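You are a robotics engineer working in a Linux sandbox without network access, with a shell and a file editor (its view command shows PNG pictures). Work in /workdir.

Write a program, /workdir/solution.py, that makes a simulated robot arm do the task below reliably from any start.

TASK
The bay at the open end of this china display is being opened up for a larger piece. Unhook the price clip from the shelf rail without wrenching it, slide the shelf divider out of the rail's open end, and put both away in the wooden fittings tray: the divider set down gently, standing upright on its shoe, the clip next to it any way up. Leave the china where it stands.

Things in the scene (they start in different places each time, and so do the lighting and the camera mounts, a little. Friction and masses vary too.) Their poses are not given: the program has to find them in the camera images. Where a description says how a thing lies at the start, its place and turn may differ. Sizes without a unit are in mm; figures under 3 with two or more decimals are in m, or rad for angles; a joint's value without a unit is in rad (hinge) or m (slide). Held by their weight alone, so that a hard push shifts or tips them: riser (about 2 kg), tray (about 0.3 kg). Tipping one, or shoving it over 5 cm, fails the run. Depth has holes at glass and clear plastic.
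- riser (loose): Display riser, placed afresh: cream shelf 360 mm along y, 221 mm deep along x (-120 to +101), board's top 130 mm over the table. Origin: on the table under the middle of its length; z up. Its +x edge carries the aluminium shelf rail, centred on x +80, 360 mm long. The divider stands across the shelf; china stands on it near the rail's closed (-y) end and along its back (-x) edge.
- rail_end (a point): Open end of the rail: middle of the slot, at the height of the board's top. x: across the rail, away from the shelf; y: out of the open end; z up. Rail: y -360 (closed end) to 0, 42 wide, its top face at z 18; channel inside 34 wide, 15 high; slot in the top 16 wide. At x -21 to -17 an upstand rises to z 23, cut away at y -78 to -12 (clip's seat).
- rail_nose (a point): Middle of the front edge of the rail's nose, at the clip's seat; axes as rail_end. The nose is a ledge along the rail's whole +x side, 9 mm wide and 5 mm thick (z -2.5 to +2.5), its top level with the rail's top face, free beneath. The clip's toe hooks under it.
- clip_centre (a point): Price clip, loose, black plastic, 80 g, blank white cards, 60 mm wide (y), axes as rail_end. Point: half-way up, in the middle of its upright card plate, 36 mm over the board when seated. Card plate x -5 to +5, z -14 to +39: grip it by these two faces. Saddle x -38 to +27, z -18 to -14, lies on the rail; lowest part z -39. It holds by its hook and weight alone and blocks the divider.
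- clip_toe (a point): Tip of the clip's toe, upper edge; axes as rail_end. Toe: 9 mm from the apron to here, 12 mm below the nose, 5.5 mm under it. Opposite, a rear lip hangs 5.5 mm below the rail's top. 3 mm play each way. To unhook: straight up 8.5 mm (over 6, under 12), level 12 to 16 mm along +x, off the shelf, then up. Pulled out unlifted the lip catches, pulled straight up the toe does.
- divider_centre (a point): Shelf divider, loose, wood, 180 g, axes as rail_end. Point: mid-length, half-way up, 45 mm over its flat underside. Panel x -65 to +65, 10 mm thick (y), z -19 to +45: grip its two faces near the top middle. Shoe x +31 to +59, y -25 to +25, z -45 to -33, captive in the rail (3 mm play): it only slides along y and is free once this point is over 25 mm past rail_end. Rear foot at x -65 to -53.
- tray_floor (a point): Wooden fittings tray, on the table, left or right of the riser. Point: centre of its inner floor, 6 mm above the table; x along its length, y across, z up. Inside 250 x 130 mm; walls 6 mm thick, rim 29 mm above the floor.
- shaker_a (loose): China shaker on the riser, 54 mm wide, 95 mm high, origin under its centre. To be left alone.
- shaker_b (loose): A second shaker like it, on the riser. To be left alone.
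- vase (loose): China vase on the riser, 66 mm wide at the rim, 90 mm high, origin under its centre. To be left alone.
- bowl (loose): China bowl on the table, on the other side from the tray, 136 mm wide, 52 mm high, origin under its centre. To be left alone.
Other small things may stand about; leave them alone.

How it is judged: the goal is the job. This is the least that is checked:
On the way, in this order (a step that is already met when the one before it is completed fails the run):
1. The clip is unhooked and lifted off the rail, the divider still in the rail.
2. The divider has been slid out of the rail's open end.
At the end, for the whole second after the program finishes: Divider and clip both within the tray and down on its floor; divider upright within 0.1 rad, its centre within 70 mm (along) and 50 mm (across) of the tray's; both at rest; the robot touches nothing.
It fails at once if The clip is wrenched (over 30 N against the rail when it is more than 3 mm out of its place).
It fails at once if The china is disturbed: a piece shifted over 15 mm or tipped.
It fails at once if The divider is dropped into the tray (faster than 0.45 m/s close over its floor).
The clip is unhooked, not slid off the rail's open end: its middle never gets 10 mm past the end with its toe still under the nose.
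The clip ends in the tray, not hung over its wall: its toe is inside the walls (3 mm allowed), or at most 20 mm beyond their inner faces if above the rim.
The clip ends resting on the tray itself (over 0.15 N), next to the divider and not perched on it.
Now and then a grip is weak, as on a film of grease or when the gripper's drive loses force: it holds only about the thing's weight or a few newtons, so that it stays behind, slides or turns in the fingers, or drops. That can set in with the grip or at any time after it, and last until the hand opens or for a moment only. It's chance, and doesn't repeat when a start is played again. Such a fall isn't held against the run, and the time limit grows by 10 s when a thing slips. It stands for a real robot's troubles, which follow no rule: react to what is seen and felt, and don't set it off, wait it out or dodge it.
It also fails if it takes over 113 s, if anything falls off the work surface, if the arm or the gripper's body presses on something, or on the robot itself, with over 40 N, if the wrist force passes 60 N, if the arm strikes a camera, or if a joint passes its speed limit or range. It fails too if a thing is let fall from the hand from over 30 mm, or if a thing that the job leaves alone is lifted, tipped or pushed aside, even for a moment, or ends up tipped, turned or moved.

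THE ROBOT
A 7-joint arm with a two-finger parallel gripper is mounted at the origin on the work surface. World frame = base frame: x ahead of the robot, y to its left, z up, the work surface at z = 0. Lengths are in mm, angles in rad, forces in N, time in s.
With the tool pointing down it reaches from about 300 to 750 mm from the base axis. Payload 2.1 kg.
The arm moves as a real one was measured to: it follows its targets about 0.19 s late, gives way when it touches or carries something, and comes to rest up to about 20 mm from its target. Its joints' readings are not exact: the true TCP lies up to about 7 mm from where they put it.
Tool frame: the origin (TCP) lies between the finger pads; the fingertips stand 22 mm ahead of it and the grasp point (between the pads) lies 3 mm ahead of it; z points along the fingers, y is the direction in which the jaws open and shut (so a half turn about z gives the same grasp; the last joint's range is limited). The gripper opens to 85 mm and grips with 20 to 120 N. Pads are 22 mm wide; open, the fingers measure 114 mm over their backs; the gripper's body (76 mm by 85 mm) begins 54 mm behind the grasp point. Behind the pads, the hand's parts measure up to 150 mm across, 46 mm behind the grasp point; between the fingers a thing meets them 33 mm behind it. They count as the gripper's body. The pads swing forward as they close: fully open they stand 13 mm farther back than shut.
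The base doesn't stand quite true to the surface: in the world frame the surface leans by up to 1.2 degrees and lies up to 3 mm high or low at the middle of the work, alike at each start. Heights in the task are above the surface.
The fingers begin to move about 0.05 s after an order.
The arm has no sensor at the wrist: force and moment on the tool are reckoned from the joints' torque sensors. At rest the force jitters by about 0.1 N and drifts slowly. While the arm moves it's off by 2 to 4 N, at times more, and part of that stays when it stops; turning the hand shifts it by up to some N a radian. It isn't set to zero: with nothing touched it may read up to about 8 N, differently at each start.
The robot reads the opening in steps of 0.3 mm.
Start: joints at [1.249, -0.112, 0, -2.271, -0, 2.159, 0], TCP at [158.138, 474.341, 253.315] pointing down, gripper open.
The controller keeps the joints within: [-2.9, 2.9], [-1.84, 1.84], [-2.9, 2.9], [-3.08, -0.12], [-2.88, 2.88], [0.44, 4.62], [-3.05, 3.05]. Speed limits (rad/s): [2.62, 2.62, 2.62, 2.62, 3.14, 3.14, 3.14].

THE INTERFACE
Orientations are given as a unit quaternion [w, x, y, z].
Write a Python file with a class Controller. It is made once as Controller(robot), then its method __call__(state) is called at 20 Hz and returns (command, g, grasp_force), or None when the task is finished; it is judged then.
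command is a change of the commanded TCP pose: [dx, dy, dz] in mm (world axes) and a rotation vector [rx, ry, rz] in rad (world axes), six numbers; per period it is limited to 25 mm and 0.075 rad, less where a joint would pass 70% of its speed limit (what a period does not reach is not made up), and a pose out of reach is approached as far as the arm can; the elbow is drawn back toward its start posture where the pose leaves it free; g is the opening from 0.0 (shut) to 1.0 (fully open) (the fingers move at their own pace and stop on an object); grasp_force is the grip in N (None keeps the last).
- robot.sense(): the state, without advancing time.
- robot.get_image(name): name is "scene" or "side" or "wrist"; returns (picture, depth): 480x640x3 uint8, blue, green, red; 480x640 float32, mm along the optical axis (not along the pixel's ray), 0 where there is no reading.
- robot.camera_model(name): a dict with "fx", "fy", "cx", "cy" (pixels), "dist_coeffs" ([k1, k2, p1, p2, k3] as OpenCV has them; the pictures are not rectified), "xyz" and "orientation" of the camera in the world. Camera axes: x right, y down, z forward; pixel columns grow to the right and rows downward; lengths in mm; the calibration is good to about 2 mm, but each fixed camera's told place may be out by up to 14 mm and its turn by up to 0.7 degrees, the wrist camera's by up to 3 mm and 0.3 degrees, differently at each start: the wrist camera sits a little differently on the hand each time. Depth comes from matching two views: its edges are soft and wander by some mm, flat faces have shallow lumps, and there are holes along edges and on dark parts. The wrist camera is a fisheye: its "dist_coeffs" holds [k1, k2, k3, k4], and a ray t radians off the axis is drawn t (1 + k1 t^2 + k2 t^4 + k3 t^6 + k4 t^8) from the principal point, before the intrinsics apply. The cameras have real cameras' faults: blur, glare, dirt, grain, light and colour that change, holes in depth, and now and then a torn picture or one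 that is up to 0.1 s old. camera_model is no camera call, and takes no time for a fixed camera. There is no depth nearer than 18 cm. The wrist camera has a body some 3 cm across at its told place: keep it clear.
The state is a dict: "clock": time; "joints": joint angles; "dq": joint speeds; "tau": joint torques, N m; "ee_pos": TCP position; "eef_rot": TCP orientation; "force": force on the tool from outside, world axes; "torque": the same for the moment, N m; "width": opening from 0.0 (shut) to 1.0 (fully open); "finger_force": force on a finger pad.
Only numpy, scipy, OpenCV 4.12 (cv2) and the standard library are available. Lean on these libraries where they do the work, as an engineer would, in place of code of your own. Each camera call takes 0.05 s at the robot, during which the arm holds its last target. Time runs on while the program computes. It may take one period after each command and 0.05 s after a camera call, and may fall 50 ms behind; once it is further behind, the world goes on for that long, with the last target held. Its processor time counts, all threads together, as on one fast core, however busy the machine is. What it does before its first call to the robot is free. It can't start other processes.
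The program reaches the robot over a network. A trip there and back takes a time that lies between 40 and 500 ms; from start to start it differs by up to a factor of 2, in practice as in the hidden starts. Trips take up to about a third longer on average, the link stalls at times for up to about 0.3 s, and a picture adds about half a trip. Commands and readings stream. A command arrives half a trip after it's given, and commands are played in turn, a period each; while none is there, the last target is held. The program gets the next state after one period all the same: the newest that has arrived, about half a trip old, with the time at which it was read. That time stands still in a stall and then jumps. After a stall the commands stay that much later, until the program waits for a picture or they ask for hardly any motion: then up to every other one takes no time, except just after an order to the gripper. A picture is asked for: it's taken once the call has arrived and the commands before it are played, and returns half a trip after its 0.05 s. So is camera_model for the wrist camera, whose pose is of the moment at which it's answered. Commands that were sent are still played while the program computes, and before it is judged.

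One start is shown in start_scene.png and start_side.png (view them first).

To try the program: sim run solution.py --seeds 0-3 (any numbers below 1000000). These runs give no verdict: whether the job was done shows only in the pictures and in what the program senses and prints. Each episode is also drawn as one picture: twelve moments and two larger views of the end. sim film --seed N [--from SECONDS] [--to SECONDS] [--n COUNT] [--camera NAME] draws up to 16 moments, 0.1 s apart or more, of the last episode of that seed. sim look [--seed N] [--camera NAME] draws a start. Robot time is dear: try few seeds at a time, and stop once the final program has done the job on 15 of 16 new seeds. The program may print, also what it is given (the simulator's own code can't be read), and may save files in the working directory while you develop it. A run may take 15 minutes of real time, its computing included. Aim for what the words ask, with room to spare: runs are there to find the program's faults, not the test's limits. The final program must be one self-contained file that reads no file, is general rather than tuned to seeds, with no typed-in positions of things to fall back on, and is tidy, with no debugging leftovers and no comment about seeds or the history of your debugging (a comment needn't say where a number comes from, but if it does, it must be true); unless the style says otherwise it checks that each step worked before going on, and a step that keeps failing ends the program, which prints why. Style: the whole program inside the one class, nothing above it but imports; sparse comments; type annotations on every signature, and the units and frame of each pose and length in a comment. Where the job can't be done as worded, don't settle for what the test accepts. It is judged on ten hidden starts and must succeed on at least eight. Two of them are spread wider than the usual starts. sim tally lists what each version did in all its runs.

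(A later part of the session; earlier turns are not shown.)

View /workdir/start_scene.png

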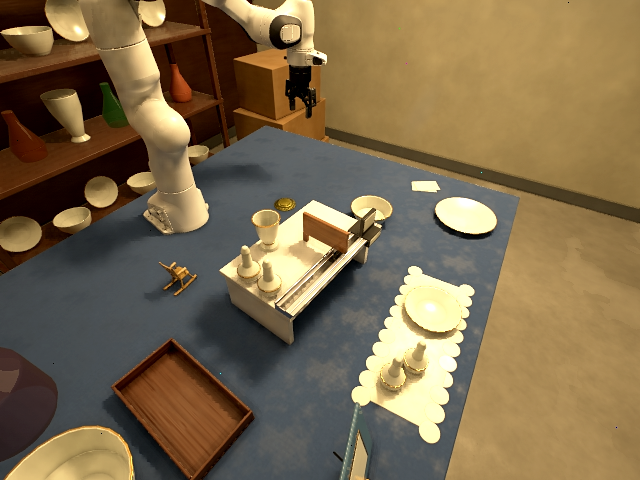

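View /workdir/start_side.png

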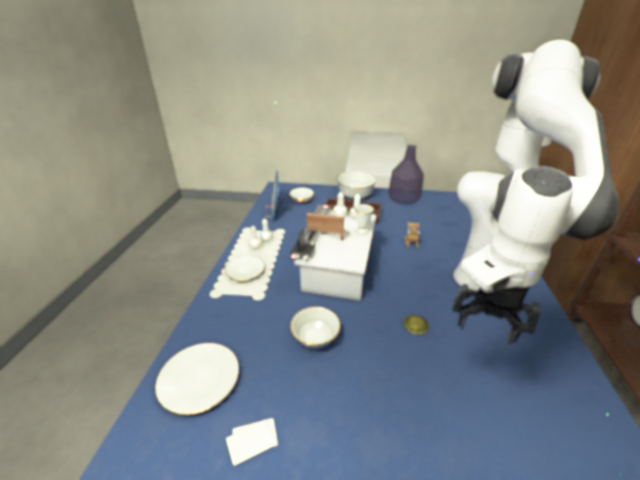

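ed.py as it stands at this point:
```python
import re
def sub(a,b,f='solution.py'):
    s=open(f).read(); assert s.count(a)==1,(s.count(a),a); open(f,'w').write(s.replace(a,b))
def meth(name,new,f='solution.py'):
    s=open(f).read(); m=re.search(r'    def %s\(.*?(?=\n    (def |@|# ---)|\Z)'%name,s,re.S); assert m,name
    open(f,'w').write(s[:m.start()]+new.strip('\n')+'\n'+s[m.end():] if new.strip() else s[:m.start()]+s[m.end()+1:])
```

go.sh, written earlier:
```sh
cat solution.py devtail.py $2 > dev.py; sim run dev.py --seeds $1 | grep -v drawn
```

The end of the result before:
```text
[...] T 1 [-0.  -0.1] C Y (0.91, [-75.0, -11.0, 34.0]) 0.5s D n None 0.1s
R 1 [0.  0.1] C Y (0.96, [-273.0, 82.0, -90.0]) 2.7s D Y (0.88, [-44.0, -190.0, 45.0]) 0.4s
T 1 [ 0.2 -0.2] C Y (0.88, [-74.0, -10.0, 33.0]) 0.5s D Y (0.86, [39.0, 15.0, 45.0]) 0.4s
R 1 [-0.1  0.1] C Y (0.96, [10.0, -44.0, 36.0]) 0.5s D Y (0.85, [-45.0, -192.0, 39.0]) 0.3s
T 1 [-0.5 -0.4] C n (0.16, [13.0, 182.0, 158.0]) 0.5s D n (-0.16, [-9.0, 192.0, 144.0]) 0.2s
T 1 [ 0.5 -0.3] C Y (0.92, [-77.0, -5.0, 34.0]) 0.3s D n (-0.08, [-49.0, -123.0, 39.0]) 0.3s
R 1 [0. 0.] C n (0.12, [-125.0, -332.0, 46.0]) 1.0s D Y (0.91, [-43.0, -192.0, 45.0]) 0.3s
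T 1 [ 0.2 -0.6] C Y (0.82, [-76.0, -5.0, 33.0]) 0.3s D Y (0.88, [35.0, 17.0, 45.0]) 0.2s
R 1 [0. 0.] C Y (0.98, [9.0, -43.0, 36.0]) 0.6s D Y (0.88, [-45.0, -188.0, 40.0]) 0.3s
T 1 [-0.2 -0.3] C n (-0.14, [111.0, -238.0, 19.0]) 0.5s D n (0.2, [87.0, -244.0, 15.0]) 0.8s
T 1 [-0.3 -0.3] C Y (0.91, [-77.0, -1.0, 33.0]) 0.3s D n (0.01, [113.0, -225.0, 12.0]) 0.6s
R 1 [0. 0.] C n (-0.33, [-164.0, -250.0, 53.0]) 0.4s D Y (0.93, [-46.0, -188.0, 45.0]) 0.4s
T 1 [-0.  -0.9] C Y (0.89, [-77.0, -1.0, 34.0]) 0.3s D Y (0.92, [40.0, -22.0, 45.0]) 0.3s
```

```bash
cd /workdir; cat > inj2.py <<'E'
def INJECT(s,c):
    d=s.__dict__; ph=s.last or ''
    if 'n' not in d and ph.startswith('_deliver_clip/_travel'):
        y=s._into(s.rail,s.goal[:3,3])[1]
        if y>75 or y<-440: s.n=0; print('  INJECT drop',s.state['clock'])
    if 'n' in d and s.n<5:
        s.n+=1; return c[0],0.3,c[2]
    if 'set_down/_relax' in ph and 'deliver' not in ph:
        return c[0],2/85,20.
    return c
E
sh go.sh 11-13 inj2.py
```

```text
seed 11: stopped at 19.87 s: the program stopped with an error, or used up its computing time (19.87 s, 0.69 s of it while the program computed)
  peaks (forces smoothed over 0.04 s; joint_speed as a share of its limit): {'wrist_N': 2.4, 'joint_speed': 0.44}
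  printed:
    Traceback (most recent call last):
      File "/workdir/dev.py", line 1004, in __call__
        c=super().__call__(st)
      File "/workdir/dev.py", line 91, in __call__
        next(self.job)
        ~~~~^^^^^^^^^^
      File "/workdir/dev.py", line 111, in _job
        clip = yield from self._stow_clip(clip)
               ^^^^^^^^^^^^^^^^^^^^^^^^^^^^^^^^
      File "/workdir/dev.py", line 156, in _stow_clip
        grasp, width = self._clear_grasp(self.CLIP, clip, self._clip_holds(clip))
                       ~~~~~~~~~~~~~~~~~^^^^^^^^^^^^^^^^^^^^^^^^^^^^^^^^^^^^^^^^^
      File "/workdir/dev.py", line 442, in _clear_grasp
        grasp = hold @ self._pose((0, 0, 0), turn) @ self._twisted(np.eye(4), np.array([0, 0, 0, 0, tip, 0]))
                                                     ~~~~~~~~~~~~~^^^^^^^^^^^^^^^^^^^^^^^^^^^^^^^^^^^^^^^^^^^
      File "/workdir/dev.py", line 936, in _twisted
        moved[:3, :3] = cv2.Rodrigues(twist[3:])[0] @ pose[:3, :3]
                        ~~~~~~~~~~~~~^^^^^^^^^^^
    cv2.error: OpenCV(4.12.0) /io/opencv/modules/calib3d/src/calibration_base.cpp:151: error: (-210:Unsupported format or combination of formats) The matrices must have 32f or 64f data type in function 'Rodrigues'
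    
      4.6 riser True [546.4, 262.3, 132.7, -0.004, 0.003, -0.151] [0.9, 1.0, 1.0]
      4.6 confirm CLIP [10.0, -43.6, 36.2, -0.008, -0.002, 0.002] [(0.95, 0.0)]
    The grip on the clip went weak.
      INJECT drop 16.4333
    The thing slipped out of the fingers.
      19.8 tray True [485.2, 437.2, 8.7, 0.002, -0.006, 0.082]
      19.8 confirm CLIP None []
      19.8 find CLIP [90.2, -157.4, 13.9, 2.261, 0.728, -1.512] [(0.94, 0.03), (0.94, 0.03)]
    The clip is not in its place in the tray: taking it again.
seed 12: stopped at 21.24 s: the program stopped with an error, or used up its computing time (21.24 s, 0.82 s of it while the program computed)
  peaks (forces smoothed over 0.04 s; joint_speed as a share of its limit): {'wrist_N': 2.7, 'joint_speed': 0.21}
  printed:
    Traceback (most recent call last):
      File "/workdir/dev.py", line 1004, in __call__
        c=super().__call__(st)
      File "/workdir/dev.py", line 91, in __call__
        next(self.job)
        ~~~~^^^^^^^^^^
      File "/workdir/dev.py", line 111, in _job
        clip = yield from self._stow_clip(clip)
               ^^^^^^^^^^^^^^^^^^^^^^^^^^^^^^^^
      File "/workdir/dev.py", line 156, in _stow_clip
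        grasp, width = self._clear_grasp(self.CLIP, clip, self._clip_holds(clip))
                       ~~~~~~~~~~~~~~~~~^^^^^^^^^^^^^^^^^^^^^^^^^^^^^^^^^^^^^^^^^
      File "/workdir/dev.py", line 442, in _clear_grasp
        grasp = hold @ self._pose((0, 0, 0), turn) @ self._twisted(np.eye(4), np.array([0, 0, 0, 0, tip, 0]))
                                                     ~~~~~~~~~~~~~^^^^^^^^^^^^^^^^^^^^^^^^^^^^^^^^^^^^^^^^^^^
      File "/workdir/dev.py", line 936, in _twisted
        moved[:3, :3] = cv2.Rodrigues(twist[3:])[0] @ pose[:3, :3]
                        ~~~~~~~~~~~~~^^^^^^^^^^^
    cv2.error: OpenCV(4.12.0) /io/opencv/modules/calib3d/src/calibration_base.cpp:151: error: (-210:Unsupported format or combination of formats) The matrices must have 32f or 64f data type in function 'Rodrigues'
    
      5.5 riser True [598.0, 150.7, 135.7, -0.006, -0.002, -0.108] [0.9, 1.0, 0.9]
      5.5 confirm CLIP [9.8, -45.2, 36.0, 0.001, 0.007, -0.001] [(0.97, 0.0)]
      INJECT drop 17.625
    The thing slipped out of the fingers.
      21.1 tray True [479.0, -359.3, 13.1, -0.017, 0.009, 0.08]
      21.1 confirm CLIP None []
      21.1 find CLIP [122.7, -158.4, 27.8, -0.228, -0.237, -1.672] [(0.99, 0.0), (0.99, 0.0)]
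    The clip is not in its place in the tray: taking it again.
seed 13: stopped at 20.57 s: the program stopped with an error, or used up its computing time (20.57 s, 0.73 s of it while the program computed)
  peaks (forces smoothed over 0.04 s; joint_speed as a share of its limit): {'wrist_N': 2.37, 'joint_speed': 0.42}
  printed:
    Traceback (most recent call last):
      File "/workdir/dev.py", line 1004, in __call__
        c=super().__call__(st)
      File "/workdir/dev.py", line 91, in __call__
        next(self.job)
        ~~~~^^^^^^^^^^
      File "/workdir/dev.py", line 111, in _job
        clip = yield from self._stow_clip(clip)
               ^^^^^^^^^^^^^^^^^^^^^^^^^^^^^^^^
      File "/workdir/dev.py", line 156, in _stow_clip
        grasp, width = self._clear_grasp(self.CLIP, clip, self._clip_holds(clip))
                       ~~~~~~~~~~~~~~~~~^^^^^^^^^^^^^^^^^^^^^^^^^^^^^^^^^^^^^^^^^
      File "/workdir/dev.py", line 442, in _clear_grasp
        grasp = hold @ self._pose((0, 0, 0), turn) @ self._twisted(np.eye(4), np.array([0, 0, 0, 0, tip, 0]))
                                                     ~~~~~~~~~~~~~^^^^^^^^^^^^^^^^^^^^^^^^^^^^^^^^^^^^^^^^^^^
      File "/workdir/dev.py", line 936, in _twisted
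        moved[:3, :3] = cv2.Rodrigues(twist[3:])[0] @ pose[:3, :3]
                        ~~~~~~~~~~~~~^^^^^^^^^^^
    cv2.error: OpenCV(4.12.0) /io/opencv/modules/calib3d/src/calibration_base.cpp:151: error: (-210:Unsupported format or combination of formats) The matrices must have 32f or 64f data type in function 'Rodrigues'
    
      5.3 riser True [597.5, 87.5, 134.1, -0.012, 0.003, -0.081] [0.93, 1.0, 0.97]
      5.3 confirm CLIP [9.8, -44.1, 36.5, -0.003, 0.004, 0.001] [(0.96, 0.02)]
      INJECT drop 16.8917
    The thing slipped out of the fingers.
      20.5 riser False [597.5, 87.5, 134.1, -0.012, 0.003, -0.081] [0.73, 0.0, 1.0]
      20.5 confirm CLIP None []
      20.5 find CLIP [-0.6, -111.8, 31.7, -0.022, -0.291, -0.146] [(0.93, 0.02), (0.93, 0.02)]
    The clip is not in its place in the tray: taking it again.
3 run
```

```bash
cd /workdir; python3 - <<'E'
from ed import *
sub("cv2.Rodrigues(twist[3:])[0]","cv2.Rodrigues(twist[3:].astype(float))[0]")
E
sh go.sh 11-13 inj2.py
```

```text
seed 11: ran (68.1 s, 2.67 s of it while the program computed)
  peaks (forces smoothed over 0.04 s; joint_speed as a share of its limit): {'wrist_N': 8.77, 'joint_speed': 0.44}
  printed:
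      4.7 riser True [546.5, 262.4, 132.6, -0.004, 0.003, -0.151] [0.9, 1.0, 1.0]
      4.7 confirm CLIP [10.1, -43.7, 35.9, -0.002, 0.001, 0.009] [(0.96, 0.01)]
      INJECT drop 13.4667
    The thing slipped out of the fingers.
      16.8 tray True [484.6, 441.7, 8.6, 0.002, -0.005, 0.109]
      16.8 confirm CLIP None []
      16.8 find CLIP [123.0, -156.1, 12.5, -2.186, 0.834, 1.442] [(0.88, 0.1), (0.88, 0.1)]
    The clip is not in its place in the tray: taking it again.
      29.2 tray True [484.2, 442.0, 9.7, 0.0, -0.009, 0.114]
      42.8 tray True [484.4, 441.9, 8.6, 0.002, -0.004, 0.109]
      42.8 confirm CLIP None [(0.37, 0.75)]
      42.8 find CLIP [-57.1, 3.8, 20.1, -1.488, 1.51, 0.974] [(0.92, 0.01), (0.92, 0.01)]
      46.3 riser True [551.8, 259.4, 132.1, -0.004, -0.003, -0.152] [0.93, 1.0, 1.0]
      46.3 confirm DIVIDER [-44.9, -178.2, 44.8, 0.002, -0.001, -0.001] [(0.95, 0.02)]
      66.6 tray True [485.5, 441.2, 9.2, 0.001, -0.006, 0.107]
      66.6 confirm DIVIDER [49.6, -24.1, 45.2, 0.007, -0.001, 0.009] [(0.86, 0.03)]
    Done: the divider and the clip are in the tray.
      WEAK 13.8-14.2 _deliver_clip/_travel/_move 0.0
    log d/r_9058783252.pkl lag 9.5
seed 12: ran (26.85 s, 1.48 s of it while the program computed)
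  peaks (forces smoothed over 0.04 s; joint_speed as a share of its limit): {'wrist_N': 2.17, 'joint_speed': 0.21}
  printed:
      5.6 riser True [598.0, 150.7, 135.8, -0.006, -0.002, -0.108] [0.9, 1.0, 0.9]
      5.6 confirm CLIP [9.8, -45.0, 36.1, -0.012, 0.003, -0.004] [(0.96, 0.0)]
    The grip on the clip went weak.
    The grip on the clip went weak.
      INJECT drop 21.4667
    The thing slipped out of the fingers.
      24.9 tray True [479.9, -359.9, 13.2, -0.017, 0.008, 0.071]
      24.9 confirm CLIP None []
      24.9 find CLIP [86.2, -70.5, 21.8, 2.381, -2.02, -0.009] [(0.8, 0.02), (0.8, 0.02)]
    The clip is not in its place in the tray: taking it again.
    Stopped: the hand has no room to pick up what was dropped
      WEAK 11.4-11.6 _work_free/_unhook/_move 11.1
      WEAK 21.8-22.2 _deliver_clip/_travel/_move 0.0
    log d/r_8986600324.pkl lag 10.3
seed 13: ran (20.31 s, 1.09 s of it while the program computed)
  peaks (forces smoothed over 0.04 s; joint_speed as a share of its limit): {'wrist_N': 2.44, 'joint_speed': 0.41}
  printed:
      5.3 riser True [598.0, 87.2, 134.2, -0.011, 0.004, -0.083] [0.93, 1.0, 0.97]
      5.3 confirm CLIP [9.6, -43.3, 36.3, -0.003, 0.003, -0.006] [(0.96, 0.0)]
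      INJECT drop 15.0417
    The thing slipped out of the fingers.
      18.5 riser False [598.0, 87.2, 134.2, -0.011, 0.004, -0.083] [0.77, 0.1, 1.0]
      18.5 confirm CLIP None []
      18.5 find CLIP [9.2, -113.0, 32.0, -0.084, -0.285, -0.625] [(0.91, 0.03), (0.91, 0.03)]
    The clip is not in its place in the tray: taking it again.
    Stopped: the hand has no room to pick up what was dropped
      WEAK 15.5-15.9 _deliver_clip/_travel/_move 0.0
    log d/r_8975886190.pkl lag 10.8
3 run
```

```bash
cd /workdir; python3 pl.py d/r_9058783252.pkl 14 68; cp m.png m3.png; cp m2.png m4.png; python3 pl.py d/r_8986600324.pkl >/dev/null; cp m2.png m5.png;python3 pl.py d/r_8975886190.pkl >/dev/null; python3 -c "
import cv2,numpy as np
cv2.imwrite('m2.png',np.vstack([cv2.imread(f) for f in ('m5.png','m2.png')]))"; ls -t pics | head -3
```

View /workdir/m4.png

View /workdir/m2.png

View /workdir/m3.png

```text
14.2:release/move 15.1:search/travel/move 16.0:search/wristview/wait 16.4:grasp/travel/move 19.9:grasp/settle 20.7:grasp/move 22.1:grasp/settle 23.5:grasp/close/fingers 24.2:lift/move 25.6:deliverclip/travel/move 28.4:deliverclip/wristview/wait 28.8:deliverclip/setdown/travel/move 32.0:deliverclip/setdown/move 33.0:deliverclip/setdown/settle 33.2:deliverclip/setdown/move 36.4:deliverclip/setdown/wait 36.8:deliverclip/setdown/relax/move 37.6:deliverclip/setdown/relax/wait 37.8:release/fingers 38.4:release/move 39.4:search/travel/move 42.0:search/wristview/wait 42.5:search/travel/move 45.4:search/wristview/wait 45.9:grasp/travel/move 47.1:grasp/settle 47.9:grasp/move 49.3:grasp/settle 49.7:grasp/close/fingers 50.3:workfree/slideout/move 54.6:workfree/slideout/settle 55.0:setdown/travel/move 56.8:setdown/move 57.8:setdown/settle 58.3:setdown/move 61.7:setdown/wait 62.3:setdown/relax/move 63.1:setdown/relax/wait 63.3:release/fingers 64.0:release/move 65.0:search/travel/move 65.8:search/wristview/wait 66.3:job
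film_30_13.png
film_30_12.png
film_30_11.png
```

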